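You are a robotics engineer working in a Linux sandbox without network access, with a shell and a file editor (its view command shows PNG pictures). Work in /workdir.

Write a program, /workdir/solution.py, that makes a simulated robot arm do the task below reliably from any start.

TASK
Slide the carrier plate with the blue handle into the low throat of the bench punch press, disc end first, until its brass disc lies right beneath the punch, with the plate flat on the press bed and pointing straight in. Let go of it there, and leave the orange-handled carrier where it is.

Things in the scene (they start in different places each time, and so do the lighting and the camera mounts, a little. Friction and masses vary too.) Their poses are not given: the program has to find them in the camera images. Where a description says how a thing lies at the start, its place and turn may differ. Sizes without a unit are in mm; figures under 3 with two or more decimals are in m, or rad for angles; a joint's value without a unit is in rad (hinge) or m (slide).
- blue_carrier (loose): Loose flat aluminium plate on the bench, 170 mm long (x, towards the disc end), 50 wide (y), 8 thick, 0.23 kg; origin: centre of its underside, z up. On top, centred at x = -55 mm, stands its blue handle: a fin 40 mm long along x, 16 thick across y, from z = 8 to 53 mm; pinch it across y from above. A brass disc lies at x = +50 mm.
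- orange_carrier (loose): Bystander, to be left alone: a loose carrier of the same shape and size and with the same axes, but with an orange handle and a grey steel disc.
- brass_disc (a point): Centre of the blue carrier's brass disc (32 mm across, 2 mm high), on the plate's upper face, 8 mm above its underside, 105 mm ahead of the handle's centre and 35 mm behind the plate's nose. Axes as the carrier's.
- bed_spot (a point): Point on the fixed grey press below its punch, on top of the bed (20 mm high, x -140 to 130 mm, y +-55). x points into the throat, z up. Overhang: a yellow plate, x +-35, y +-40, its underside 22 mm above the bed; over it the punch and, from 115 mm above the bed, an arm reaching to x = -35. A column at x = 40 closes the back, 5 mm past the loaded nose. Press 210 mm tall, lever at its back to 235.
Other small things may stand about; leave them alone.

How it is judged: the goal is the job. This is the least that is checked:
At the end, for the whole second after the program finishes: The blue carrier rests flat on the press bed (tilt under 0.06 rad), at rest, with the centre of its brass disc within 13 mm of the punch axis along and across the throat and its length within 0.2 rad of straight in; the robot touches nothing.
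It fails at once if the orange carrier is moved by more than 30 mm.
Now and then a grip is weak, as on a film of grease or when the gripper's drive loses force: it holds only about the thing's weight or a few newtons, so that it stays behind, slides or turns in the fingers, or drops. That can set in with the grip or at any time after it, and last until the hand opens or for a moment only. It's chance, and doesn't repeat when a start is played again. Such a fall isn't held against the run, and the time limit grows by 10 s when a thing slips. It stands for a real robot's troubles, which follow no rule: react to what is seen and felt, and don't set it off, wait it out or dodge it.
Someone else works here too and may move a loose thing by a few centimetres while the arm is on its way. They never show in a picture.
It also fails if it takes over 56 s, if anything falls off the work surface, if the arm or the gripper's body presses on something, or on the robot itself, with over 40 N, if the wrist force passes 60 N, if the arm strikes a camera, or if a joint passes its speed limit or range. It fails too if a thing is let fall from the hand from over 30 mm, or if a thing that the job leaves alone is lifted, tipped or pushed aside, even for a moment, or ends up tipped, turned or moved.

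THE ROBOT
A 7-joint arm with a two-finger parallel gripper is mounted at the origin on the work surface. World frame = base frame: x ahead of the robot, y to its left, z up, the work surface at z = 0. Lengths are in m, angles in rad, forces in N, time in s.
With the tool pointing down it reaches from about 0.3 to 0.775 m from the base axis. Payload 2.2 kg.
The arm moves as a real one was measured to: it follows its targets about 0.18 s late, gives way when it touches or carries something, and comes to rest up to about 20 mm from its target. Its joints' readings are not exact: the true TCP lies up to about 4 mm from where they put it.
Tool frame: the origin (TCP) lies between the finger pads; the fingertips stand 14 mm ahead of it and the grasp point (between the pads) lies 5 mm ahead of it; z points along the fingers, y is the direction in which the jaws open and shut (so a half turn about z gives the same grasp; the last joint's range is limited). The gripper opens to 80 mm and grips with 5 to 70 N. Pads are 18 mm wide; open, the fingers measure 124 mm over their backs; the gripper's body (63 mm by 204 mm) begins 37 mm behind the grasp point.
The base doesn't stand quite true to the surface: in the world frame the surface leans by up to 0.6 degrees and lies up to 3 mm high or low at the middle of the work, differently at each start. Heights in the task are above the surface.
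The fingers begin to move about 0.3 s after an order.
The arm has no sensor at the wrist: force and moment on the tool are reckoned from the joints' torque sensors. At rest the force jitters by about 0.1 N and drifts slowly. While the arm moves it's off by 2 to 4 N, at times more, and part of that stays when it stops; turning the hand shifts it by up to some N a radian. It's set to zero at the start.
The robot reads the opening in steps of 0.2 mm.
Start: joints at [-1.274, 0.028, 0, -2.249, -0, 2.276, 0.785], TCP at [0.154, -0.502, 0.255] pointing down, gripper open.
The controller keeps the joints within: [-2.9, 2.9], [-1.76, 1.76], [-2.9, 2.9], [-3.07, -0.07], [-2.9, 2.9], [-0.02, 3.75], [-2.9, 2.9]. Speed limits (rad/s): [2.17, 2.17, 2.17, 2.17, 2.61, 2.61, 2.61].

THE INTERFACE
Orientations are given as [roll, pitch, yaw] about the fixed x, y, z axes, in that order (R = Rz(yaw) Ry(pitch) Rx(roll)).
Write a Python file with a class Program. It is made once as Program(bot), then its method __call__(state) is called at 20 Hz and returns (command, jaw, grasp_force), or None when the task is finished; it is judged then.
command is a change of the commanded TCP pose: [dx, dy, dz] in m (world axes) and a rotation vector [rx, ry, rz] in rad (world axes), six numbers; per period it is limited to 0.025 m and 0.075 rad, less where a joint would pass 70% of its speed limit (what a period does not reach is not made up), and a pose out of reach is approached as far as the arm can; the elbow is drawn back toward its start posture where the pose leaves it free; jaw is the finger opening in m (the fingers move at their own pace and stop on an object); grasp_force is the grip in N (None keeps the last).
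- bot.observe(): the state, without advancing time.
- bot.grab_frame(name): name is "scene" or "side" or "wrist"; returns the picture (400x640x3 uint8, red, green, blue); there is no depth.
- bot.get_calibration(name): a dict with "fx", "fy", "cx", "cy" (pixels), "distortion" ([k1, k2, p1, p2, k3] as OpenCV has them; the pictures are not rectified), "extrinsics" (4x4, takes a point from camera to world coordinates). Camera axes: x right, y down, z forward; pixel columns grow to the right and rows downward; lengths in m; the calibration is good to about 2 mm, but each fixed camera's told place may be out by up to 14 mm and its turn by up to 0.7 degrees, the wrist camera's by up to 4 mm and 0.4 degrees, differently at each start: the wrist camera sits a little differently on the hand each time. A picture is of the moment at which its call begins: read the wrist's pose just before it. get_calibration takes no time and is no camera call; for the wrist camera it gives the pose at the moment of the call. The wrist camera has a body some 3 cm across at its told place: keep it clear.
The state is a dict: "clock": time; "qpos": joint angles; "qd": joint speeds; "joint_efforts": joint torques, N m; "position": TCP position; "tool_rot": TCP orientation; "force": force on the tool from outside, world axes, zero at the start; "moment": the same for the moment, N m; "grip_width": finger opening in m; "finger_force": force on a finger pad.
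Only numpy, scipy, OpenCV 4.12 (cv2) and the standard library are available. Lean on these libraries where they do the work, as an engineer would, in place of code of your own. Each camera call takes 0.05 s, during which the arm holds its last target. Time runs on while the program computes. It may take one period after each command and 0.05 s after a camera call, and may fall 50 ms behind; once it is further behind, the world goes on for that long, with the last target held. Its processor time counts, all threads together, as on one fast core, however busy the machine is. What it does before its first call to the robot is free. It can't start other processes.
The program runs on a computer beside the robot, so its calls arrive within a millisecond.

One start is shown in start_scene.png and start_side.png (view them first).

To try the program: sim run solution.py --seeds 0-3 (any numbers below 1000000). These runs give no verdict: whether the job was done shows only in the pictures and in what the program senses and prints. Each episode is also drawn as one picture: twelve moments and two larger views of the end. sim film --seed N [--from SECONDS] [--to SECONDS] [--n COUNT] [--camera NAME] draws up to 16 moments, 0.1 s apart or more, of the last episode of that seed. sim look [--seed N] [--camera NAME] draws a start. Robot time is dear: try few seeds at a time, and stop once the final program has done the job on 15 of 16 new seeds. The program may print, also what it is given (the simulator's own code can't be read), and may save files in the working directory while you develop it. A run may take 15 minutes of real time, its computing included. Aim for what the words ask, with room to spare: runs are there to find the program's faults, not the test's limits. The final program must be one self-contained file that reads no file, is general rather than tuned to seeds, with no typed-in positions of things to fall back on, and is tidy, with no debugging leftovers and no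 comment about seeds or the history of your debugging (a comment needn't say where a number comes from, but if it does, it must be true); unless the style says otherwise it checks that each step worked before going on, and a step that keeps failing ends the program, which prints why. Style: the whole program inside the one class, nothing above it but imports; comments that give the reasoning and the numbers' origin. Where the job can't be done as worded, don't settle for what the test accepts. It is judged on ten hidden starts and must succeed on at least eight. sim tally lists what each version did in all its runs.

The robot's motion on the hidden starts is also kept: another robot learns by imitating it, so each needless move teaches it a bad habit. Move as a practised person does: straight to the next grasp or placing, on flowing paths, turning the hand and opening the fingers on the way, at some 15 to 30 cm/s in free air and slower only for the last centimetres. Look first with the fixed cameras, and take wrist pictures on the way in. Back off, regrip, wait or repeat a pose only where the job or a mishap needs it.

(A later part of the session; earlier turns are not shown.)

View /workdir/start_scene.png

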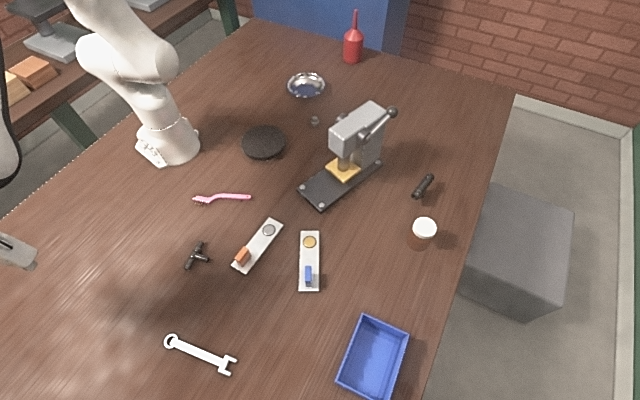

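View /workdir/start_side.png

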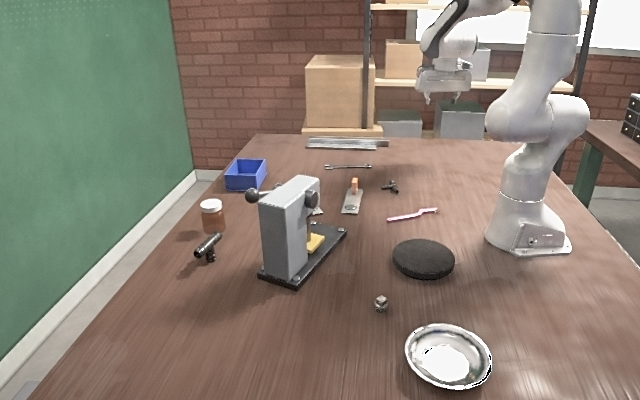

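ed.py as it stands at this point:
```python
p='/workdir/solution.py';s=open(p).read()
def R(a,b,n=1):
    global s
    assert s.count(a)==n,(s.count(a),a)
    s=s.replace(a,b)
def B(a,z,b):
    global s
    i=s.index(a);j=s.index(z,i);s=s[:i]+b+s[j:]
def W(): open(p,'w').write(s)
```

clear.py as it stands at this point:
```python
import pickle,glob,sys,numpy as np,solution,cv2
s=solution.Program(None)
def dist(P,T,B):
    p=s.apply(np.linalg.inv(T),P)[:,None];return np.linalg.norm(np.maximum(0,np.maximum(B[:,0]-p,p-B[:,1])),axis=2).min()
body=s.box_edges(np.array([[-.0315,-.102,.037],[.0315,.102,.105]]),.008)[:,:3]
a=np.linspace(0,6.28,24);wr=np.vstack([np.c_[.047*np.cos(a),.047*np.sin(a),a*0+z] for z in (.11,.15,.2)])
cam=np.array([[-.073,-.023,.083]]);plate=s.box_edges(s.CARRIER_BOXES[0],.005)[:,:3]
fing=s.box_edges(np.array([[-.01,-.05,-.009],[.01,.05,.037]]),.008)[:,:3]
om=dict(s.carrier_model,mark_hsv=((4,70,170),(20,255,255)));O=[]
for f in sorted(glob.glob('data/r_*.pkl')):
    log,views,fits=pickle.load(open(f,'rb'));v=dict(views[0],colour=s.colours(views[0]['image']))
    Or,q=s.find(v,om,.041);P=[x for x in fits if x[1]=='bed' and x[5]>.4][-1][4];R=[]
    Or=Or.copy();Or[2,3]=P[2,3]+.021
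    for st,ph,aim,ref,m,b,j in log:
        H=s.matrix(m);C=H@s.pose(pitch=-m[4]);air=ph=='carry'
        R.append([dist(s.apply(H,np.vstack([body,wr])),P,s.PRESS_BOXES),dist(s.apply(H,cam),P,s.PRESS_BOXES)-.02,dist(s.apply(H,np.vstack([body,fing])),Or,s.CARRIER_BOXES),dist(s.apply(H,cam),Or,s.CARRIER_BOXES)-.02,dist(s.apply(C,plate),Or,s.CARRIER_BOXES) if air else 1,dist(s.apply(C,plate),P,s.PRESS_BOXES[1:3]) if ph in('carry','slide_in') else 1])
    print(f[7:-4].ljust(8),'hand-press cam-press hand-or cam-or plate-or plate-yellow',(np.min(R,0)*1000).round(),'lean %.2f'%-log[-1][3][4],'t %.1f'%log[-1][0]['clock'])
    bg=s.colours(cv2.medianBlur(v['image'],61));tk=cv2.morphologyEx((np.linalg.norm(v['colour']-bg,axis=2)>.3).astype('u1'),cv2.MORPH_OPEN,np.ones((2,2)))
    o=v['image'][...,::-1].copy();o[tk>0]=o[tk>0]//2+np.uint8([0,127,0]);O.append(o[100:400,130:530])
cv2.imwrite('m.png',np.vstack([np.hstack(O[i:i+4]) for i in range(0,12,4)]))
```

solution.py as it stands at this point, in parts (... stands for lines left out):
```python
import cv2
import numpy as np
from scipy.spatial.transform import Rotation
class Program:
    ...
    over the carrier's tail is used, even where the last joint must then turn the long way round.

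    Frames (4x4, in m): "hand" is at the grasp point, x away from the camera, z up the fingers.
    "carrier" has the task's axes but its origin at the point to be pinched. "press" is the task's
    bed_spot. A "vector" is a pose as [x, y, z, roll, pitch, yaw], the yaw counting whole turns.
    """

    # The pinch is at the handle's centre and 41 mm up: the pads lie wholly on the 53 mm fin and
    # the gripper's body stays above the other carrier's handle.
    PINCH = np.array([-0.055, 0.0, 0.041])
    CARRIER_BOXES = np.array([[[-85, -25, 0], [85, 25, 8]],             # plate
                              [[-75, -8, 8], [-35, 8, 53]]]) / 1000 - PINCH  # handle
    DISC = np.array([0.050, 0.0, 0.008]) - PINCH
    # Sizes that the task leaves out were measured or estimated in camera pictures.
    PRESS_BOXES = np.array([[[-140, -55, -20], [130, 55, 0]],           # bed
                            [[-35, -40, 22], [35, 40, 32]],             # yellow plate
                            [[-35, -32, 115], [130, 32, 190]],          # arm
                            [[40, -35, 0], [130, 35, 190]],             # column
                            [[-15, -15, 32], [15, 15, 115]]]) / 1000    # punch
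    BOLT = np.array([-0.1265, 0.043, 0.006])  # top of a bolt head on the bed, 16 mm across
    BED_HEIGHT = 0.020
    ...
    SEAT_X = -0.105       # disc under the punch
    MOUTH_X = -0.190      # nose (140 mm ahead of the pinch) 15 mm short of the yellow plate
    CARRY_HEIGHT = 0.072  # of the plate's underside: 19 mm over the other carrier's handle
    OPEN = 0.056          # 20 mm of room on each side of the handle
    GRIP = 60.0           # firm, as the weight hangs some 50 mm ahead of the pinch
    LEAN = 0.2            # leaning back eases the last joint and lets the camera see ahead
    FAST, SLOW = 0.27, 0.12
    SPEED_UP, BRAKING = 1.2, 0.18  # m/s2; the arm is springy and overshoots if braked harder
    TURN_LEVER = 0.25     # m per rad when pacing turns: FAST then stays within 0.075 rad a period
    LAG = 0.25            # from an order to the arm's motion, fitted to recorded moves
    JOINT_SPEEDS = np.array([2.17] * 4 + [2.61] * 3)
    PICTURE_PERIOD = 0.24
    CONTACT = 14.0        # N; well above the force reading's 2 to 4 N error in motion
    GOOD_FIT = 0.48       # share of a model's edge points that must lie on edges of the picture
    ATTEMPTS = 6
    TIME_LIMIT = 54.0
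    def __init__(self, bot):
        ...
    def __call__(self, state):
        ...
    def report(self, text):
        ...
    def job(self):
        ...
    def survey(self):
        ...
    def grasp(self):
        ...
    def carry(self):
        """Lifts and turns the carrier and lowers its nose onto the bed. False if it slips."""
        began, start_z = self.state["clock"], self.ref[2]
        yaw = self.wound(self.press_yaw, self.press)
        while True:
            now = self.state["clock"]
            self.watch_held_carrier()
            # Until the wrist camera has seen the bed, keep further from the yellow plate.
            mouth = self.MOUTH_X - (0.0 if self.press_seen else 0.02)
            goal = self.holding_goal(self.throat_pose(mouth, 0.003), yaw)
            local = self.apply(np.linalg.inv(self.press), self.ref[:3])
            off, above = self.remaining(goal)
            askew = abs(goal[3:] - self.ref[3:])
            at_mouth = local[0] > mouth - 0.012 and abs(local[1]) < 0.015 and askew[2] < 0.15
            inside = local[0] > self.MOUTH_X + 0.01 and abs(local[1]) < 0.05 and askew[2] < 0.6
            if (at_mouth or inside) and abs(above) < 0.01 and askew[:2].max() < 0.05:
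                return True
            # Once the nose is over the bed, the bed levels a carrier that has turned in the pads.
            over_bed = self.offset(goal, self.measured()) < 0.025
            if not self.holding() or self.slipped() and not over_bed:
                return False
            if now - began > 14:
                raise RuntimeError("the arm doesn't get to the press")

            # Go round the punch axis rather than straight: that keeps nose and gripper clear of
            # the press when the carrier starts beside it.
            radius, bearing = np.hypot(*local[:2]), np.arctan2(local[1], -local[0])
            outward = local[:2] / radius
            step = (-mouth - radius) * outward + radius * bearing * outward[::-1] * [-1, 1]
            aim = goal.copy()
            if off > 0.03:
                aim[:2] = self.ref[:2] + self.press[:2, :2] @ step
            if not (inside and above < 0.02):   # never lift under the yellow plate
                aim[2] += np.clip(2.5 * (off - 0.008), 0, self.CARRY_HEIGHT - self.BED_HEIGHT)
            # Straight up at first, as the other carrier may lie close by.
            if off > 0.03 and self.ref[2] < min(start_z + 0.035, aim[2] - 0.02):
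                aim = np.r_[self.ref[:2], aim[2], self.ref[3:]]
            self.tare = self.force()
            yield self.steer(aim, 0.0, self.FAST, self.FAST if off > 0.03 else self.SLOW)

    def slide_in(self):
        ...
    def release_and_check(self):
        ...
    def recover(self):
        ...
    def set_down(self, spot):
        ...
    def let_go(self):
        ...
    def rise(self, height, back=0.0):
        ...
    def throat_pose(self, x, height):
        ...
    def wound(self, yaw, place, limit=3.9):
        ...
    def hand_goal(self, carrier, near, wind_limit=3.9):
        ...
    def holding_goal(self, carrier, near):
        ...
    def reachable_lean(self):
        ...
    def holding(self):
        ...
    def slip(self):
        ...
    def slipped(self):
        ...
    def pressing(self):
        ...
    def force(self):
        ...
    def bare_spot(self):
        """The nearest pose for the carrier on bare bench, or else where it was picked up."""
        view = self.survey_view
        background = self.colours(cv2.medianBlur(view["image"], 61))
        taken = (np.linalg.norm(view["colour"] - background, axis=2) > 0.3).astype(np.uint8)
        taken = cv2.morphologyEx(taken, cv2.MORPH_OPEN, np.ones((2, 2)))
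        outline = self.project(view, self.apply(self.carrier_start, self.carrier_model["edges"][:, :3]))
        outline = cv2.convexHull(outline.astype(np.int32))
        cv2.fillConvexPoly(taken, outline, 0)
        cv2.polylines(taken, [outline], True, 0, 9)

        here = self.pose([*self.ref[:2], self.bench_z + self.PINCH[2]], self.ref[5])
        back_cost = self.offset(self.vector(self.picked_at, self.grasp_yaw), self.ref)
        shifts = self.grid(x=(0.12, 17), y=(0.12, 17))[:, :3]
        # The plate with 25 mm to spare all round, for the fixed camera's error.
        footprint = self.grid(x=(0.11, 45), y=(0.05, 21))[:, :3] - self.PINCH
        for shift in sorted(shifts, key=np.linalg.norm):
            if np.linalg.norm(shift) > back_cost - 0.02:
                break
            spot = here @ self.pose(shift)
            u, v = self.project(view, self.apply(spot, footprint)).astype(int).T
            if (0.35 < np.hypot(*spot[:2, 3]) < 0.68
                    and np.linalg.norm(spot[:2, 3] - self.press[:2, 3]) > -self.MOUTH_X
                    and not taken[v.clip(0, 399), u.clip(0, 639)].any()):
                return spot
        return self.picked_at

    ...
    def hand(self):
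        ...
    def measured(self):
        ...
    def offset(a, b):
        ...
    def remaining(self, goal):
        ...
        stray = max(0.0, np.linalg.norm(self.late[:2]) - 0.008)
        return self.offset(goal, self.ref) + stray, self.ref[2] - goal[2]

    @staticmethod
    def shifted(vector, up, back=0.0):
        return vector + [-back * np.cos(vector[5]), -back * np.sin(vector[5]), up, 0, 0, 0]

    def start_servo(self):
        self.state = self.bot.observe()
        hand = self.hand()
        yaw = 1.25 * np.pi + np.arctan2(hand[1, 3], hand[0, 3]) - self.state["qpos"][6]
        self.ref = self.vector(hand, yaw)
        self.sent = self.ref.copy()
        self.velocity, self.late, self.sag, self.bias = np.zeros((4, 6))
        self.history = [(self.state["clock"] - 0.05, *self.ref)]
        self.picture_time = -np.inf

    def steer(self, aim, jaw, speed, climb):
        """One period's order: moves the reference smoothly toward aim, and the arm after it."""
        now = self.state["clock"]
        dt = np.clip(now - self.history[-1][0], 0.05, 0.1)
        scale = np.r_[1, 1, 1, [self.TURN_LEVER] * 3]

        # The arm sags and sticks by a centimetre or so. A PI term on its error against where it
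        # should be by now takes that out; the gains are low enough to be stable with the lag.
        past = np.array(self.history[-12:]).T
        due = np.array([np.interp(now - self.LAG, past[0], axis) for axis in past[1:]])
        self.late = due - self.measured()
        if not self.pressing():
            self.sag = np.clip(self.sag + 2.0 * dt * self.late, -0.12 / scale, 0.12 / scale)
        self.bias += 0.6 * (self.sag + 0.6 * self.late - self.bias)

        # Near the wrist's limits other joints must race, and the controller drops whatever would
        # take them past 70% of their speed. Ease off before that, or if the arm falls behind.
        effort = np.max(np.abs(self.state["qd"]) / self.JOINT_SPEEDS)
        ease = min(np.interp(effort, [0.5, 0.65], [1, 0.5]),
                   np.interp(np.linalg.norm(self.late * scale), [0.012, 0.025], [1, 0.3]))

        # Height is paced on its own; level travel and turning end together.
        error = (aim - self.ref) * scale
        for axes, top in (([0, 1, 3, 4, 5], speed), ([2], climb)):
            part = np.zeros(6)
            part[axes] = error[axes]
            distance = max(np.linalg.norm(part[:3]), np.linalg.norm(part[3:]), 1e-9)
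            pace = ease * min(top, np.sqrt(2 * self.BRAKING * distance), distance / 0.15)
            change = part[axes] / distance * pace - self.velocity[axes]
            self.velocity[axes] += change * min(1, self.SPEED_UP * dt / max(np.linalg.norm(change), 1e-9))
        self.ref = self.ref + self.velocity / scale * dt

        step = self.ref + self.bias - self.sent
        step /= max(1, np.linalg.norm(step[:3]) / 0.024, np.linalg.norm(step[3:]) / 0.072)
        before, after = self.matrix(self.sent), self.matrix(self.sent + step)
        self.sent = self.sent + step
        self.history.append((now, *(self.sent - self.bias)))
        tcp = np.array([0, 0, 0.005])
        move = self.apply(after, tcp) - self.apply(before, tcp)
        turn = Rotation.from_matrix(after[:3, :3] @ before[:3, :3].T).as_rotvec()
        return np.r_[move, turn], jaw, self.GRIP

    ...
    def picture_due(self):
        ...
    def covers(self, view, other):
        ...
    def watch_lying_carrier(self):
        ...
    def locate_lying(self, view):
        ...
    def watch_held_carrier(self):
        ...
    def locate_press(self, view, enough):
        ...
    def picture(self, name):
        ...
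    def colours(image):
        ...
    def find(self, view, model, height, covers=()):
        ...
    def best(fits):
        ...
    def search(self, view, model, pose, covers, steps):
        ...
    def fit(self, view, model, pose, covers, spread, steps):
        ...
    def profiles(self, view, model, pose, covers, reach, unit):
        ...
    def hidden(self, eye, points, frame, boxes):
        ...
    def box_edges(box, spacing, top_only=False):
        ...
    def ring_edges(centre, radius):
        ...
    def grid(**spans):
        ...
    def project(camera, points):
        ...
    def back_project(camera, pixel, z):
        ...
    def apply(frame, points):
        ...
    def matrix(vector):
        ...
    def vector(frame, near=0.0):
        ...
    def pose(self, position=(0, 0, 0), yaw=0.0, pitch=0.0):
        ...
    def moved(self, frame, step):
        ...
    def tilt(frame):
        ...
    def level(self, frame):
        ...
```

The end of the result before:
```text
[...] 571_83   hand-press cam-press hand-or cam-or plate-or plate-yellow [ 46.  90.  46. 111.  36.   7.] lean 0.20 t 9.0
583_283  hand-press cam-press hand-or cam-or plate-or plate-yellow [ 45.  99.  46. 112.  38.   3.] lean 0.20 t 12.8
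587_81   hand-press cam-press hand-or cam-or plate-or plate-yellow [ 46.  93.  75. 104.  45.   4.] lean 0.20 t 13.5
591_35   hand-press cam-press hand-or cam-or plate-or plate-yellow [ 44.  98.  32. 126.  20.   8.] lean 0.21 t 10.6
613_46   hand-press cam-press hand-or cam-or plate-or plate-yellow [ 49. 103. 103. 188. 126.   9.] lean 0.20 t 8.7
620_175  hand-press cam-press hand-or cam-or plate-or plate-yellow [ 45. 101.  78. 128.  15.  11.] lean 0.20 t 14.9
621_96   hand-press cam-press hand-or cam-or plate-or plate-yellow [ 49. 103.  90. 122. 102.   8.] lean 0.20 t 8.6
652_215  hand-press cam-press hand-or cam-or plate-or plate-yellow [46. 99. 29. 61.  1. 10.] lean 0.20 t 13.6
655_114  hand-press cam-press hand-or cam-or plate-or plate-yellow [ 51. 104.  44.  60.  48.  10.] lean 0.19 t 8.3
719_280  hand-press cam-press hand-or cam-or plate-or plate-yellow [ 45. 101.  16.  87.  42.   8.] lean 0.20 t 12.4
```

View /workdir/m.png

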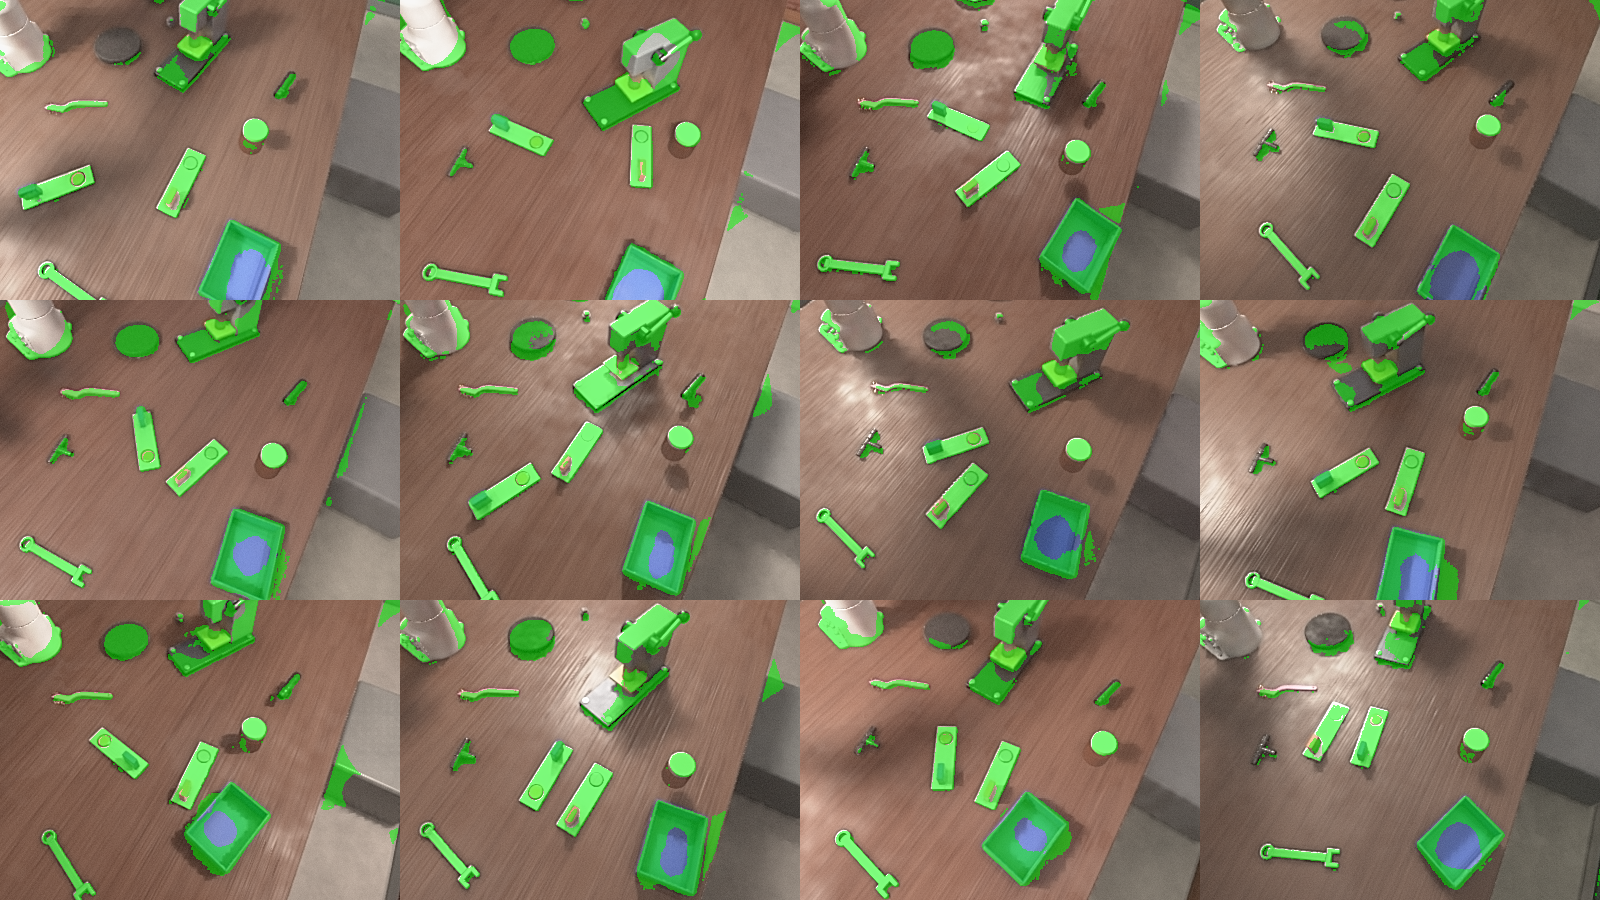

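```bash
cd /workdir; python3 - <<'E'
from ed import *
R('''            if (at_mouth or inside) and abs(above) < 0.01 and askew[:2].max() < 0.05:
''','''            low = abs(above) < 0.008 and abs(self.measured()[2] - goal[2]) < 0.02
            if (at_mouth or inside) and low and askew[:2].max() < 0.05:
''')
R("axis=2) > 0.3).astype","axis=2) > 0.25).astype")
W()
E
sed -i 's/Or,q=s.find(v,om,.041);/Bl=s.find(v,s.carrier_model,.041)[0];im=v["image"].copy();cv2.fillConvexPoly(im,cv2.convexHull(s.project(v,s.apply(Bl,s.carrier_model["edges"][:,:3])).astype("i4")),(90,70,60));Or,q=s.find(dict(v,image=im,colour=s.colours(im)),om,.041);print("%.2f"%q,end=" ");/' clear.py; python3 clear.py | cut -d' ' -f1,2,8- | sed 's/.*\(^[0-9.]* [0-9_]*\).*\[/\1 [/'; cat solution.py | sed -n 75,330p
```

```text
0.49 325_349 [ 46. 101.  73. 179.  64.   6.] lean 0.20 t 8.1
0.93 354_144 [ 44.  98.  64. 163.  77.  11.] lean 0.20 t 9.2
0.85 409_45 [ 44. 100. 112. 110.  55.   6.] lean 0.20 t 14.1
0.87 423_149 [ 45. 100. 185. 237.  80.   8.] lean 0.20 t 8.2
0.90 443_88 [ 41.  98. 111. 235.  21.   9.] lean 0.20 t 12.8
0.55 473_360 [45. 98. 42. 94. 31.  2.] lean 0.20 t 12.8
0.95 491_191 [ 46. 100.  30. 107.  22.   6.] lean 0.20 t 8.1
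0.91 500_265 [ 44.  99.  90. 203.  37.   9.] lean 0.20 t 8.2
0.92 506_196 [ 46. 101.  92.  59.  88.   8.] lean 0.20 t 9.0
0.86 542_161 [ 42.  89.  49. 126.  58.   8.] lean 0.21 t 10.9
0.90 557_246 [ 48. 103.  23.  75.  61.   8.] lean 0.20 t 8.1
0.55 566_169 [ 43.  96.  22. 105.  35.   5.] lean 0.20 t 11.4
0.95 571_83 [ 46.  90.  46. 111.  36.   7.] lean 0.20 t 9.0
0.82 583_283 [ 45.  99.  46. 112.  38.   3.] lean 0.20 t 12.8
0.92 587_81 [ 46.  93.  75. 104.  45.   4.] lean 0.20 t 13.5
0.82 591_35 [ 44.  98.  32. 126.  20.   8.] lean 0.21 t 10.6
0.62 613_46 [ 49. 103. 103. 188. 126.   9.] lean 0.20 t 8.7
0.87 620_175 [ 45. 101.  78. 128.  15.  11.] lean 0.20 t 14.9
0.83 621_96 [ 49. 103.  90. 122. 102.   8.] lean 0.20 t 8.6
0.48 652_215 [46. 99. 29. 61.  1. 10.] lean 0.20 t 13.6
0.83 655_114 [ 51. 104.  44.  60.  48.  10.] lean 0.19 t 8.3
0.93 719_280 [ 45. 101.  16.  87.  42.   8.] lean 0.20 t 12.4
            mark_size=0.06, mark_hsv=((16, 45, 130), (35, 255, 255)))
        front = self.box_edges(bed, 0.004)
        self.bed_model = dict(
            edges=np.vstack([front[front[:, 0] < -0.04], self.ring_edges(self.BOLT, 0.008),
                             self.ring_edges(self.BOLT * [1, -1, 1], 0.008)]),
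            boxes=self.PRESS_BOXES)
        self.forces = []
        self.steps = self.job()

    def __call__(self, state):
        self.state = state
        self.forces.append(state["force"])
        try:
            if state["clock"] > self.TIME_LIMIT:
                raise RuntimeError("out of time")
            return next(self.steps, None)
        except RuntimeError as reason:
            self.report(f"giving up: {reason}")
            return None

    def report(self, text):
        print(f"{self.state['clock']:5.1f} s  {text}")

    # ---------------------------------------------------------------- the job

    def job(self):
        self.survey()
        self.start_servo()
        for _ in range(self.ATTEMPTS):
            if not (yield from self.grasp()):
                continue
            if not (yield from self.carry()) or not (yield from self.slide_in()):
                yield from self.recover()
            elif (yield from self.release_and_check()):
                return
        raise RuntimeError(f"the carrier is not in place after {self.ATTEMPTS} attempts")

    def survey(self):
        """Finds carrier and press with a fixed camera and notes where the bench is bare."""
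        presses, carriers = [], []
        for name in ("scene", "side"):
            view = self.picture(name)
            if name == "scene":
                self.survey_view = view
            presses.append(self.find(view, self.press_model, self.BED_HEIGHT))
            carriers.append(self.find(view, self.carrier_model, self.PINCH[2]))
            (self.press, press_fit), (self.carrier, carrier_fit) = self.best(presses), self.best(carriers)
            if min(press_fit, carrier_fit) > self.GOOD_FIT:
                break
        # A poorer fit will do to set out on, since the wrist camera has to confirm it.
        if min(press_fit, carrier_fit) < 0.35:
            raise RuntimeError("the fixed cameras don't show both the blue carrier and the press")
        self.carrier_start = self.carrier
        self.press_yaw = self.vector(self.press)[5]
        self.bench_z = self.last_bed_fit = None
        self.carrier_seen = -np.inf
        self.press_seen = self.fallen = False

    def grasp(self):
        """Comes down on the handle, following it with the wrist camera. True once it is held."""
        began = self.state["clock"]
        self.lean = self.reachable_lean()
        # Of the equal headings, the one nearest the press's saves turning with the load.
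        near = self.ref[5] if self.bench_z is not None else self.wound(self.press_yaw, self.press)
        goal = self.hand_goal(self.carrier, near, wind_limit=3.6)
        jaw, closing_since = self.OPEN, None
        self.tare = self.force()
        while True:
            now = self.state["clock"]
            if now - max(began, self.carrier_seen) > 9 or now - began > 15:
                raise RuntimeError("the wrist camera can't guide the hand to the blue handle")
            if closing_since is None:
                self.watch_lying_carrier()
                self.lean = min(self.lean, self.reachable_lean())
            goal = self.hand_goal(self.carrier, goal[5])
            off, above = self.remaining(goal)

            # A funnel: the fingertips pass the handle's top only when nearly centred on it.
            rise = np.clip(2.5 * (off - 0.003), 0, 0.08 + 0.25 * off)
            rise = min(rise, max(above, 0.0 if off < 0.012 else 0.10))   # no needless climbing
            back = 0.0
            if closing_since is None and now - self.carrier_seen > 1.0:
                # Stay high until it is seen. If it is lost, take a wider view from further back.
                lost = self.fallen or now - max(began, self.carrier_seen) > 5
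                rise, back = max(rise, 0.16 if lost else 0.10), 0.04 * lost
            aim = self.shifted(goal, rise, back)
            if above < min(rise, 0.035) - 0.012:
                aim = np.r_[self.ref[:2], aim[2], self.ref[3:]]
            if above > 0.04:
                self.tare = self.force()
            elif closing_since is None and self.pressing():
                self.report("the hand touched something on its way down")
                self.carrier_seen = -np.inf
                yield from self.rise(0.06)
                return False

            # The pads need over half a second to reach the handle, so they start before the end.
            if (closing_since is None and rise < 0.002 and self.state["grip_width"] > 0.04
                    and self.offset(goal, self.measured()) < 0.007
                    and self.measured()[2] - goal[2] < 0.025):
                jaw, closing_since = 0.0, now
            gripped = self.state["finger_force"] > 2 and self.state["grip_width"] < 0.018
            if closing_since is not None and (gripped or now - closing_since > 1.3):
                break
            yield self.steer(aim, jaw, self.FAST, self.SLOW if above < 0.04 else self.FAST)

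        if not self.holding():
            self.report("the fingers missed the handle")
            self.carrier_seen = -np.inf
            yield from self.let_go()
            return False
        # The pads have pushed the handle to their middle, so measure anew how it sits in the hand.
        view = self.picture("wrist")
        pose, quality = self.fit(view, self.carrier_model, self.carrier,
                                 self.covers(view, (self.press, self.PRESS_BOXES)),
                                 [0.005, 0.005, 0.002, 0.005, 0.005, 0.05],
                                 self.grid(x=(0.003, 7), y=(0.006, 13), z=(0.002, 5), yaw=(0.04, 5)))
        if quality > self.GOOD_FIT:
            self.carrier = pose
        self.in_hand = self.as_grasped = np.linalg.inv(view["hand"]) @ self.carrier
        self.fallen, self.misses = False, 0
        if self.bench_z is None:
            self.bench_z = self.carrier[2, 3] - self.PINCH[2]
            self.press[2, 3] = self.bench_z + self.BED_HEIGHT
            self.picked_at, self.grasp_yaw = self.level(self.carrier), self.ref[5]
        return True

    def carry(self):
        """Lifts and turns the carrier and lowers its nose onto the bed. False if it slips."""
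        began, start_z = self.state["clock"], self.ref[2]
        yaw = self.wound(self.press_yaw, self.press)
        while True:
            now = self.state["clock"]
            self.watch_held_carrier()
            # Until the wrist camera has seen the bed, keep further from the yellow plate.
            mouth = self.MOUTH_X - (0.0 if self.press_seen else 0.02)
            goal = self.holding_goal(self.throat_pose(mouth, 0.003), yaw)
            local = self.apply(np.linalg.inv(self.press), self.ref[:3])
            off, above = self.remaining(goal)
            askew = abs(goal[3:] - self.ref[3:])
            at_mouth = local[0] > mouth - 0.012 and abs(local[1]) < 0.015 and askew[2] < 0.15
            inside = local[0] > self.MOUTH_X + 0.01 and abs(local[1]) < 0.05 and askew[2] < 0.6
            low = abs(above) < 0.008 and abs(self.measured()[2] - goal[2]) < 0.02
            if (at_mouth or inside) and low and askew[:2].max() < 0.05:
                return True
            # Once the nose is over the bed, the bed levels a carrier that has turned in the pads.
            over_bed = self.offset(goal, self.measured()) < 0.025
            if not self.holding() or self.slipped() and not over_bed:
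                return False
            if now - began > 14:
                raise RuntimeError("the arm doesn't get to the press")

            # Go round the punch axis rather than straight: that keeps nose and gripper clear of
            # the press when the carrier starts beside it.
            radius, bearing = np.hypot(*local[:2]), np.arctan2(local[1], -local[0])
            outward = local[:2] / radius
            step = (-mouth - radius) * outward + radius * bearing * outward[::-1] * [-1, 1]
            aim = goal.copy()
            if off > 0.03:
                aim[:2] = self.ref[:2] + self.press[:2, :2] @ step
            if not (inside and above < 0.02):   # never lift under the yellow plate
                aim[2] += np.clip(2.5 * (off - 0.008), 0, self.CARRY_HEIGHT - self.BED_HEIGHT)
            # Straight up at first, as the other carrier may lie close by.
            if off > 0.03 and self.ref[2] < min(start_z + 0.035, aim[2] - 0.02):
                aim = np.r_[self.ref[:2], aim[2], self.ref[3:]]
            self.tare = self.force()
            yield self.steer(aim, 0.0, self.FAST, self.FAST if off > 0.03 else self.SLOW)

    def slide_in(self):
        """Slides the plate along the bed until the disc is under the punch."""
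        began, still_since = self.state["clock"], None
        while True:
            now = self.state["clock"]
            self.watch_held_carrier()
            if not self.holding():
                return False
            local = self.apply(np.linalg.inv(self.press), self.ref[:3])
            # Skim the bed, which leaves the most room under the yellow plate, and end on it.
            height = np.interp(local[0], [self.MOUTH_X, self.SEAT_X], [0.003, -0.001])
            goal = self.holding_goal(self.throat_pose(self.SEAT_X, height), self.ref[5])
            disc = self.apply(self.hand() @ self.in_hand, self.DISC)
            miss = np.linalg.norm(disc[:2] - self.press[:2, 3])
            if miss < 0.004 and abs(self.measured()[2] - goal[2]) < 0.004:
                return True
            if still_since is None and self.offset(goal, self.ref) < 0.002:
                still_since = now
            blocked = (self.tare - self.force()) @ self.press[:3, 0] > self.CONTACT
            if blocked or now - (still_since or now) > 0.8 or now - began > 6:
                # Near the end it is friction or the column, 5 mm past the seat, that stops it.
                if miss > 0.010:
                    self.report(f"the carrier sticks {miss * 1000:.0f} mm from its seat")
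                return miss <= 0.010
            yield self.steer(goal, 0.0, self.SLOW, self.SLOW)

    def release_and_check(self):
        """Lets go, withdraws, and measures the disc's place on the way."""
        self.carrier = self.level(self.hand() @ self.in_hand)
        yield from self.let_go()
        for height in (0.06, 0.05):   # a second look from higher up if glare spoils the first
            yield from self.rise(height, back=0.02)
            view = self.picture("wrist")
            if self.locate_lying(view):
                break
        else:
            self.report("the carrier isn't where it was let go")
            self.carrier_seen, self.fallen = -np.inf, True
            return False
        self.locate_press(view, enough=self.GOOD_FIT)
        if not self.press_seen:
            raise RuntimeError("the wrist camera can't make out the bed, so the place is unchecked")
        relative = np.linalg.inv(self.press) @ self.carrier
        along, across, _ = self.apply(relative, self.DISC) * 1000
        yaw = self.vector(relative)[5]
        self.report(f"disc {along:+.1f} mm along and {across:+.1f} mm across from the punch, "
                    f"turned {yaw:+.3f} rad")
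        # Tighter than the task's 13 mm and 0.2 rad, to leave room for the measurement's own error.
        return max(abs(along), abs(across)) < 8 and abs(yaw) < 0.1 and self.tilt(relative) < 0.05

    def recover(self):
        """After a slip or a jam: sets the carrier down, if it is still held, and opens the hand."""
        local = self.apply(np.linalg.inv(self.press), self.ref[:3])
        if self.holding() and abs(local[1]) < 0.03 and local[0] > self.MOUTH_X + 0.01:
            spot = self.level(self.hand() @ self.in_hand)   # far enough in to lie on the bed
        elif self.holding():
            self.report("setting the carrier down to take a new grip")
            spot = self.bare_spot()
            yield from self.set_down(spot)
        if self.holding():
            self.carrier, self.carrier_seen = spot, self.state["clock"]
        else:
            self.report("the carrier has left the fingers")
            self.carrier = self.level(self.carrier)
            x, y, _ = self.apply(np.linalg.inv(self.press), self.carrier[:3, 3])
            on_bed = x > self.MOUTH_X and abs(y) < 0.055
            self.carrier[2, 3] = self.bench_z + self.PINCH[2] + on_bed * self.BED_HEIGHT
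            self.carrier_seen, self.fallen = -np.inf, True
        yield from self.let_go()

    def set_down(self, spot):
        """Lowers the handle to its lying height; a hanging nose lands first and is levelled."""
        began, landed = self.state["clock"], None
        near = self.ref[5]
        if spot is self.picked_at:
            near = self.grasp_yaw
        goal = self.holding_goal(spot, near)
        while self.holding() and self.state["clock"] - began < 8:
            now = self.state["clock"]
            off, above = self.remaining(goal)
            droop = 0.14 * np.sin(np.clip(self.slip()[1], 0, 1))
            rise = np.clip(4 * (off - 0.015), 0, self.CARRY_HEIGHT + droop)
            if above > 0.04:
                self.tare = self.force()
            if landed is None and above < 0.002 and off < 0.01:
                landed = now
            if (self.measured()[2] - goal[2] < 0.003 and off < 0.01 or now - (landed or now) > 0.8
                    or above < 0.025 and self.pressing()):
```

```bash
cd /workdir; python3 - <<'E'
from ed import *
R('''            if not (inside and above < 0.02):   # never lift under the yellow plate
                aim[2] += np.clip(2.5 * (off - 0.008), 0, self.CARRY_HEIGHT - self.BED_HEIGHT)
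''','''            # Come down steeply at the mouth, where the other carrier may lie behind the tail.
            # Never lift under the yellow plate, nor climb again for a small correction.
            rise = np.clip(2.5 * (off - 0.008), 0, self.CARRY_HEIGHT - self.BED_HEIGHT)
            if inside and above < 0.02 or off < 0.05 and above > 0:
                rise = min(rise, max(above, 0))
            aim[2] += rise
''')
R('''        self.bench_z = self.last_bed_fit = None
        self.carrier_seen = -np.inf
        self.press_seen = self.fallen = False
''','')
R('''        self.forces = []
''','''        self.forces = []
        self.bench_z = None           # the bench's height as measured at the first grasp
        self.carrier_seen = -np.inf   # when the wrist camera last saw the carrier lying
        self.fallen = False           # it may lie anywhere near, and tilted
        self.press_seen = False       # the wrist camera has measured the bed
        self.last_bed_fit = None
''')
R('''"""Finds carrier and press with a fixed camera and notes where the bench is bare."""''','''"""Finds carrier and press in the scene camera, or failing that in the side camera."""''')
R('''            aim = self.shifted(goal, rise, back)
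            if above < min(rise, 0.035) - 0.012:
''','''            aim = self.shifted(goal, rise, back)
            if above < min(rise, 0.035) - 0.012:   # clear the handle before moving sideways
''')
R('''        view = self.survey_view
''','''        view = self.survey_view
        # Whatever stood out from its surroundings at the start, the carrier apart, is taken.
''')
R('''        self.history = [(self''','''        self.history = [(self''')
R('''    def start_servo(self):
''','''    def start_servo(self):
        """The reference starts at the hand, with the yaw's whole turns read from the last joint."""
''')
R('''        step = self.ref + self.bias - self.sent
''','''        # Orders are changes, limited to 0.025 m and 0.075 rad; any excess goes in the next one.
        step = self.ref + self.bias - self.sent
''')
R('''        near = self.ref[5]
        if spot is self.picked_at:
            near = self.grasp_yaw
        goal = self.holding_goal(spot, near)
''','''        goal = self.holding_goal(spot, self.grasp_yaw if spot is self.picked_at else self.ref[5])
''')
R('''                              [[-75, -8, 8], [-35, 8, 53]]]) / 1000 - PINCH  # handle''','''                              [[-75, -8, 8], [-35, 8, 53]]]             # handle
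                             ) / 1000 - PINCH''')
R("the pads lie wholly on the 53 mm fin and","the pads lie wholly on the fin and")
W()
E
sed -n 1,82p solution.py; sed -n 335,560p solution.py; awk 'length>110' solution.py; sim run solution.py --seeds 100-107
```

```text
import cv2
import numpy as np
from scipy.spatial.transform import Rotation


class Program:
    """Slides the blue carrier into the throat of the punch press.

    The scene camera finds carrier and press to a centimetre or two. The wrist camera refines the
    carrier on the way in, and later sees the held carrier and the bed's front corner in one
    picture, so that errors of its mount and of the joint readings cancel where it matters. All
    poses come from fitting the things' known edges to a picture.

    The wrist camera stands 73 mm to one side of the fingers, about as high as the press's arm.
    It would strike that arm on the disc's side, so of the two grasps only the one with the camera
    over the carrier's tail is used, even where the last joint must then turn the long way round.

    Frames (4x4, in m): "hand" is at the grasp point, x away from the camera, z up the fingers.
    "carrier" has the task's axes but its origin at the point to be pinched. "press" is the task's
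    bed_spot. A "vector" is a pose as [x, y, z, roll, pitch, yaw], the yaw counting whole turns.
    """

    # The pinch is at the handle's centre and 41 mm up: the pads lie wholly on the fin and
    # the gripper's body stays above the other carrier's handle.
    PINCH = np.array([-0.055, 0.0, 0.041])
    CARRIER_BOXES = np.array([[[-85, -25, 0], [85, 25, 8]],             # plate
                              [[-75, -8, 8], [-35, 8, 53]]]             # handle
                             ) / 1000 - PINCH
    DISC = np.array([0.050, 0.0, 0.008]) - PINCH
    # Sizes that the task leaves out were measured or estimated in camera pictures.
    PRESS_BOXES = np.array([[[-140, -55, -20], [130, 55, 0]],           # bed
                            [[-35, -40, 22], [35, 40, 32]],             # yellow plate
                            [[-35, -32, 115], [130, 32, 190]],          # arm
                            [[40, -35, 0], [130, 35, 190]],             # column
                            [[-15, -15, 32], [15, 15, 115]]]) / 1000    # punch
    BOLT = np.array([-0.1265, 0.043, 0.006])  # top of a bolt head on the bed, 16 mm across
    BED_HEIGHT = 0.020

    # Places of the pinch point along the throat.
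    SEAT_X = -0.105       # disc under the punch
    MOUTH_X = -0.190      # nose (140 mm ahead of the pinch) 15 mm short of the yellow plate
    CARRY_HEIGHT = 0.072  # of the plate's underside: 19 mm over the other carrier's handle

    OPEN = 0.056          # 20 mm of room on each side of the handle
    GRIP = 60.0           # firm, as the weight hangs some 50 mm ahead of the pinch
    LEAN = 0.2            # leaning back eases the last joint and lets the camera see ahead
    FAST, SLOW = 0.27, 0.12
    SPEED_UP, BRAKING = 1.2, 0.18  # m/s2; the arm is springy and overshoots if braked harder
    TURN_LEVER = 0.25     # m per rad when pacing turns: FAST then stays within 0.075 rad a period
    LAG = 0.25            # from an order to the arm's motion, fitted to recorded moves
    JOINT_SPEEDS = np.array([2.17] * 4 + [2.61] * 3)
    PICTURE_PERIOD = 0.24
    CONTACT = 14.0        # N; well above the force reading's 2 to 4 N error in motion
    GOOD_FIT = 0.48       # share of a model's edge points that must lie on edges of the picture
    ATTEMPTS = 6
    TIME_LIMIT = 54.0

    def __init__(self, bot):
        self.bot = bot
        cv2.setNumThreads(1)
        plate, handle = self.CARRIER_BOXES
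        bed, yellow, arm = self.PRESS_BOXES[:3]
        # A model has edge points, boxes that hide edges, and a coloured mark that starts a
        # search. The plate's thin sides mirror the bench, so only its top edges are dependable.
        self.carrier_model = dict(
            edges=np.vstack([self.box_edges(plate, 0.005, top_only=True),
                             self.box_edges(handle, 0.008),
                             self.ring_edges(self.DISC + [0, 0, 0.001], 0.016)]),
            boxes=self.CARRIER_BOXES, mark=np.array([0, 0, -0.006]),
            mark_size=0.035, mark_hsv=((100, 35, 30), (135, 255, 255)))
        # The bed is nearly symmetric; from afar it is the arm that tells front from back.
        self.press_model = dict(
            edges=np.vstack([self.box_edges(bed, 0.010), self.box_edges(yellow, 0.008),
                             self.box_edges(arm, 0.008, top_only=True)]),
            boxes=self.PRESS_BOXES, mark=np.array([0, 0, 0.03]),
            mark_size=0.06, mark_hsv=((16, 45, 130), (35, 255, 255)))
        front = self.box_edges(bed, 0.004)
        self.bed_model = dict(
            edges=np.vstack([front[front[:, 0] < -0.04], self.ring_edges(self.BOLT, 0.008),
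                             self.ring_edges(self.BOLT * [1, -1, 1], 0.008)]),
            boxes=self.PRESS_BOXES)
        self.forces = []
                return
            self.carrier = self.hand() @ self.in_hand
            yield self.steer(self.shifted(goal, rise), 0.0, self.FAST,
                             self.SLOW if above < 0.03 else self.FAST)

    def let_go(self):
        """Opens the hand where it stands, until the pads are clear of the handle."""
        began, here = self.state["clock"], self.ref.copy()
        while self.state["grip_width"] < 0.026:
            if self.state["clock"] - began > 2:
                raise RuntimeError("the gripper doesn't open")
            yield self.steer(here, self.OPEN, self.SLOW, self.SLOW)

    def rise(self, height, back=0.0):
        began, goal = self.state["clock"], self.shifted(self.ref, height, back)
        while self.measured()[2] < goal[2] - 0.015:
            if self.state["clock"] - began > 3:
                raise RuntimeError("the hand doesn't rise")
            yield self.steer(goal, self.OPEN, self.SLOW, self.FAST)

    # ---------------------------------------------------------------- goals and grip

    def throat_pose(self, x, height):
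        """The carrier pointing straight in, its pinch at x and its underside at that height."""
        return self.level(self.press) @ self.pose([x, 0, self.PINCH[2] + height])

    def wound(self, yaw, place, limit=3.9):
        """The same heading, a whole turn off if the last joint can't wind that far.

        With the hand upright that joint stands at 5 pi / 4 + azimuth - yaw. It stops at 2.9; the
        lean, and the elbow that the controller then swings out, are good for about 1 rad more.
        """
        joint = 1.25 * np.pi + np.arctan2(place[1, 3], place[0, 3]) - yaw
        return yaw + 2 * np.pi * (int(joint > limit) - int(joint < -2.85))

    def hand_goal(self, carrier, near, wind_limit=3.9):
        """The hand's vector for pinching a carrier at that pose."""
        goal = self.vector(carrier @ self.pose(pitch=-self.lean), near)
        goal[5] = self.wound(goal[5], carrier, wind_limit)
        return goal

    def holding_goal(self, carrier, near):
        """The hand's vector that brings the held carrier to that pose.

        Changes of its seat in the pads are made up for, except pitch, which the surface takes out.
        """
        seat = self.vector(self.in_hand)
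        seat[4] = self.vector(self.as_grasped)[4]
        hand = carrier @ np.linalg.inv(self.matrix(seat))
        hand[:3, 3] = self.apply(carrier, np.linalg.inv(self.in_hand)[:3, 3])
        return self.vector(hand, near)

    def reachable_lean(self):
        """LEAN, or less where leaning outward would stretch the arm too far."""
        flat = self.level(self.carrier)
        for lean in np.linspace(self.LEAN, 0, 5):
            # Franka sizes: joint 6 lies 0.21 up the hand and 0.088 inward; the shoulder is
            # 0.333 high, and the two are at most 0.72 apart.
            wrist = self.apply(flat @ self.pose(pitch=-lean), np.array([0, 0, 0.21]))
            if np.hypot(np.hypot(*wrist[:2]) - 0.088, wrist[2] - 0.333) < 0.695:
                break
        return lean

    def holding(self):
        """The handle is 16 mm thick."""
        return 0.012 < self.state["grip_width"] < 0.022

    def slip(self):
        """How far the pads have moved on the handle, and how far the nose has turned down."""
        change = np.linalg.inv(self.as_grasped) @ self.in_hand
        return np.linalg.norm(change[:3, 3]), self.vector(change)[4]

    def slipped(self):
        """Past 9 mm the pads begin to leave the handle; 0.1 rad lowers the nose by 14 mm."""
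        shift, turn = self.slip()
        return self.misses >= 2 or shift > 0.009 or abs(turn) > 0.1

    def pressing(self):
        return np.linalg.norm(self.force() - self.tare) > self.CONTACT

    def force(self):
        """The median of three readings, as single ones can spike."""
        return np.median(self.forces[-3:], axis=0)

    def bare_spot(self):
        """The nearest pose for the carrier on bare bench, or else where it was picked up."""
        view = self.survey_view
        # Whatever stood out from its surroundings at the start, the carrier apart, is taken.
        background = self.colours(cv2.medianBlur(view["image"], 61))
        taken = (np.linalg.norm(view["colour"] - background, axis=2) > 0.25).astype(np.uint8)
        taken = cv2.morphologyEx(taken, cv2.MORPH_OPEN, np.ones((2, 2)))
        outline = self.project(view, self.apply(self.carrier_start, self.carrier_model["edges"][:, :3]))
        outline = cv2.convexHull(outline.astype(np.int32))
        cv2.fillConvexPoly(taken, outline, 0)
        cv2.polylines(taken, [outline], True, 0, 9)

        here = self.pose([*self.ref[:2], self.bench_z + self.PINCH[2]], self.ref[5])
        back_cost = self.offset(self.vector(self.picked_at, self.grasp_yaw), self.ref)
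        shifts = self.grid(x=(0.12, 17), y=(0.12, 17))[:, :3]
        # The plate with 25 mm to spare all round, for the fixed camera's error.
        footprint = self.grid(x=(0.11, 45), y=(0.05, 21))[:, :3] - self.PINCH
        for shift in sorted(shifts, key=np.linalg.norm):
            if np.linalg.norm(shift) > back_cost - 0.02:
                break
            spot = here @ self.pose(shift)
            u, v = self.project(view, self.apply(spot, footprint)).astype(int).T
            if (0.35 < np.hypot(*spot[:2, 3]) < 0.68
                    and np.linalg.norm(spot[:2, 3] - self.press[:2, 3]) > -self.MOUTH_X
                    and not taken[v.clip(0, 399), u.clip(0, 639)].any()):
                return spot
        return self.picked_at

    # ---------------------------------------------------------------- motion

    def hand(self):
        tool = np.eye(4)
        tool[:3, :3] = Rotation.from_euler("xyz", self.state["tool_rot"]).as_matrix()
        tool[:3, 3] = self.state["position"]
        return tool @ self.pose([0, 0, 0.005], pitch=np.pi)

    def measured(self):
        return self.vector(self.hand(), self.ref[5])

    @staticmethod
    def offset(a, b):
        """Level distance between two vectors, a turn counting as the nose's travel."""
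        return np.hypot(np.linalg.norm(a[:2] - b[:2]), 0.14 * (a[5] - b[5]))

    def remaining(self, goal):
        """Level distance to goal, with any unusual straying of the arm added, and height above it."""
        stray = max(0.0, np.linalg.norm(self.late[:2]) - 0.008)
        return self.offset(goal, self.ref) + stray, self.ref[2] - goal[2]

    @staticmethod
    def shifted(vector, up, back=0.0):
        return vector + [-back * np.cos(vector[5]), -back * np.sin(vector[5]), up, 0, 0, 0]

    def start_servo(self):
        """The reference starts at the hand, with the yaw's whole turns read from the last joint."""
        self.state = self.bot.observe()
        hand = self.hand()
        yaw = 1.25 * np.pi + np.arctan2(hand[1, 3], hand[0, 3]) - self.state["qpos"][6]
        self.ref = self.vector(hand, yaw)
        self.sent = self.ref.copy()
        self.velocity, self.late, self.sag, self.bias = np.zeros((4, 6))
        self.history = [(self.state["clock"] - 0.05, *self.ref)]
        self.picture_time = -np.inf

    def steer(self, aim, jaw, speed, climb):
        """One period's order: moves the reference smoothly toward aim, and the arm after it."""
        now = self.state["clock"]
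        dt = np.clip(now - self.history[-1][0], 0.05, 0.1)
        scale = np.r_[1, 1, 1, [self.TURN_LEVER] * 3]

        # The arm sags and sticks by a centimetre or so. A PI term on its error against where it
        # should be by now takes that out; the gains are low enough to be stable with the lag.
        past = np.array(self.history[-12:]).T
        due = np.array([np.interp(now - self.LAG, past[0], axis) for axis in past[1:]])
        self.late = due - self.measured()
        if not self.pressing():
            self.sag = np.clip(self.sag + 2.0 * dt * self.late, -0.12 / scale, 0.12 / scale)
        self.bias += 0.6 * (self.sag + 0.6 * self.late - self.bias)

        # Near the wrist's limits other joints must race, and the controller drops whatever would
        # take them past 70% of their speed. Ease off before that, or if the arm falls behind.
        effort = np.max(np.abs(self.state["qd"]) / self.JOINT_SPEEDS)
        ease = min(np.interp(effort, [0.5, 0.65], [1, 0.5]),
                   np.interp(np.linalg.norm(self.late * scale), [0.012, 0.025], [1, 0.3]))

        # Height is paced on its own; level travel and turning end together.
        error = (aim - self.ref) * scale
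        for axes, top in (([0, 1, 3, 4, 5], speed), ([2], climb)):
            part = np.zeros(6)
            part[axes] = error[axes]
            distance = max(np.linalg.norm(part[:3]), np.linalg.norm(part[3:]), 1e-9)
            pace = ease * min(top, np.sqrt(2 * self.BRAKING * distance), distance / 0.15)
            change = part[axes] / distance * pace - self.velocity[axes]
            self.velocity[axes] += change * min(1, self.SPEED_UP * dt / max(np.linalg.norm(change), 1e-9))
        self.ref = self.ref + self.velocity / scale * dt

        # Orders are changes, limited to 0.025 m and 0.075 rad; any excess goes in the next one.
        step = self.ref + self.bias - self.sent
        step /= max(1, np.linalg.norm(step[:3]) / 0.024, np.linalg.norm(step[3:]) / 0.072)
        before, after = self.matrix(self.sent), self.matrix(self.sent + step)
        self.sent = self.sent + step
        self.history.append((now, *(self.sent - self.bias)))
        tcp = np.array([0, 0, 0.005])
        move = self.apply(after, tcp) - self.apply(before, tcp)
        turn = Rotation.from_matrix(after[:3, :3] @ before[:3, :3].T).as_rotvec()
        return np.r_[move, turn], jaw, self.GRIP

    # ---------------------------------------------------------------- watching with the wrist

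    def picture_due(self):
        return self.state["clock"] - self.picture_time > self.PICTURE_PERIOD

    def covers(self, view, other):
        """What may hide edges from the wrist camera: the fingers and one other thing."""
        y = view["opening"] / 2
        finger = np.array([[[-0.011, y, -0.010], [0.011, y + 0.016, 0.013]],
                           [[-0.014, y, 0.009], [0.014, y + 0.026, 0.050]]])
        return [(view["hand"], np.vstack([finger, np.sort(finger * [1, -1, 1], axis=1)])), other]

    def watch_lying_carrier(self):
        if not self.picture_due():
            return
        pixel = self.project(self.bot.get_calibration("wrist"), self.carrier[:3, 3])
        if not (0 < pixel[0] < 640 and 0 < pixel[1] < 400):
            return
        self.locate_lying(self.picture("wrist"))

    def locate_lying(self, view):
        """Updates the pose of the carrier where it lies. False if the picture doesn't show it."""
        model, covers = self.carrier_model, self.covers(view, (self.press, self.PRESS_BOXES))
        fits = [self.fit(view, model, self.carrier, covers, [0.02, 0.02, 0.004, 0.003, 0.003, 0.1],
                         self.grid(x=(0.024, 21), y=(0.024, 21), yaw=(0.05, 5)))]
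        if fits[0][1] < self.GOOD_FIT:
            # Someone has moved it, or it has fallen: search the whole picture.
            fits.append(self.find(view, model, self.carrier[2, 3], covers))
        pose, quality = self.best(fits)
        if self.fallen:
            # It may have landed tilted, with one end or side on the bed or on another thing.
            tilted = pose
            for steps in 2 * (self.grid(x=(0.012, 9), z=(0.021, 15), pitch=(0.24, 13)),
                              self.grid(y=(0.009, 7), z=(0.009, 7), roll=(0.24, 7), yaw=(0.09, 7))):
                tilted, _ = self.search(view, model, tilted, covers, steps)
seed 100: ran (10.06 s, 0.26 s of it while the program computed)
  peaks (forces smoothed over 0.04 s; joint_speed as a share of its limit): {'wrist_N': 4.57, 'joint_speed': 0.5}
  printed:
      8.8 s  disc -2.0 mm along and -2.3 mm across from the punch, turned -0.010 rad
seed 101: ran (11.59 s, 0.24 s of it while the program computed)
  peaks (forces smoothed over 0.04 s; joint_speed as a share of its limit): {'wrist_N': 3.68, 'joint_speed': 0.43}
  printed:
     10.3 s  disc -1.3 mm along and -0.8 mm across from the punch, turned -0.004 rad
seed 102: ran (12.29 s, 0.19 s of it while the program computed)
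  peaks (forces smoothed over 0.04 s; joint_speed as a share of its limit): {'wrist_N': 3.82, 'joint_speed': 0.42}; upsets: ['blue_carrier was moved 26 mm at 2.2 s']
  printed:
     11.0 s  disc -0.7 mm along and -1.3 mm across from the punch, turned -0.011 rad
seed 103: ran (9.24 s, 0.19 s of it while the program computed)
  peaks (forces smoothed over 0.04 s; joint_speed as a share of its limit): {'wrist_N': 4.52, 'joint_speed': 0.38}; upsets: ['blue_carrier was moved 18 mm at 1.3 s']
  printed:
      7.9 s  disc -0.6 mm along and -2.3 mm across from the punch, turned -0.006 rad
seed 104: ran (11.09 s, 0.19 s of it while the program computed)
  peaks (forces smoothed over 0.04 s; joint_speed as a share of its limit): {'wrist_N': 4.41, 'joint_speed': 0.37}
  printed:
      9.8 s  disc -2.2 mm along and -3.0 mm across from the punch, turned -0.008 rad
seed 105: ran (10.64 s, 0.24 s of it while the program computed)
  peaks (forces smoothed over 0.04 s; joint_speed as a share of its limit): {'wrist_N': 3.77, 'joint_speed': 0.53}; upsets: ['blue_carrier was moved 29 mm at 2.3 s']
  printed:
      9.3 s  disc +0.6 mm along and -3.1 mm across from the punch, turned -0.010 rad
seed 106: ran (11.54 s, 0.14 s of it while the program computed)
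  peaks (forces smoothed over 0.04 s; joint_speed as a share of its limit): {'wrist_N': 8.0, 'joint_speed': 0.41}
  printed:
     10.2 s  disc -2.9 mm along and -1.1 mm across from the punch, turned -0.011 rad
seed 107: ran (9.95 s, 0.2 s of it while the program computed)
  peaks (forces smoothed over 0.04 s; joint_speed as a share of its limit): {'wrist_N': 3.85, 'joint_speed': 0.45}
  printed:
      8.7 s  disc +0.9 mm along and -1.0 mm across from the punch, turned -0.001 rad
seed 100 drawn, picture: /workdir/pics/film_60_100.png
seed 101 drawn, picture: /workdir/pics/film_60_101.png
seed 102 drawn, picture: /workdir/pics/film_60_102.png
seed 103 drawn, picture: /workdir/pics/film_60_103.png
seed 104 drawn, picture: /workdir/pics/film_60_104.png
seed 105 drawn, picture: /workdir/pics/film_60_105.png
seed 106 drawn, picture: /workdir/pics/film_60_106.png
seed 107 drawn, picture: /workdir/pics/film_60_107.png
8 run
```

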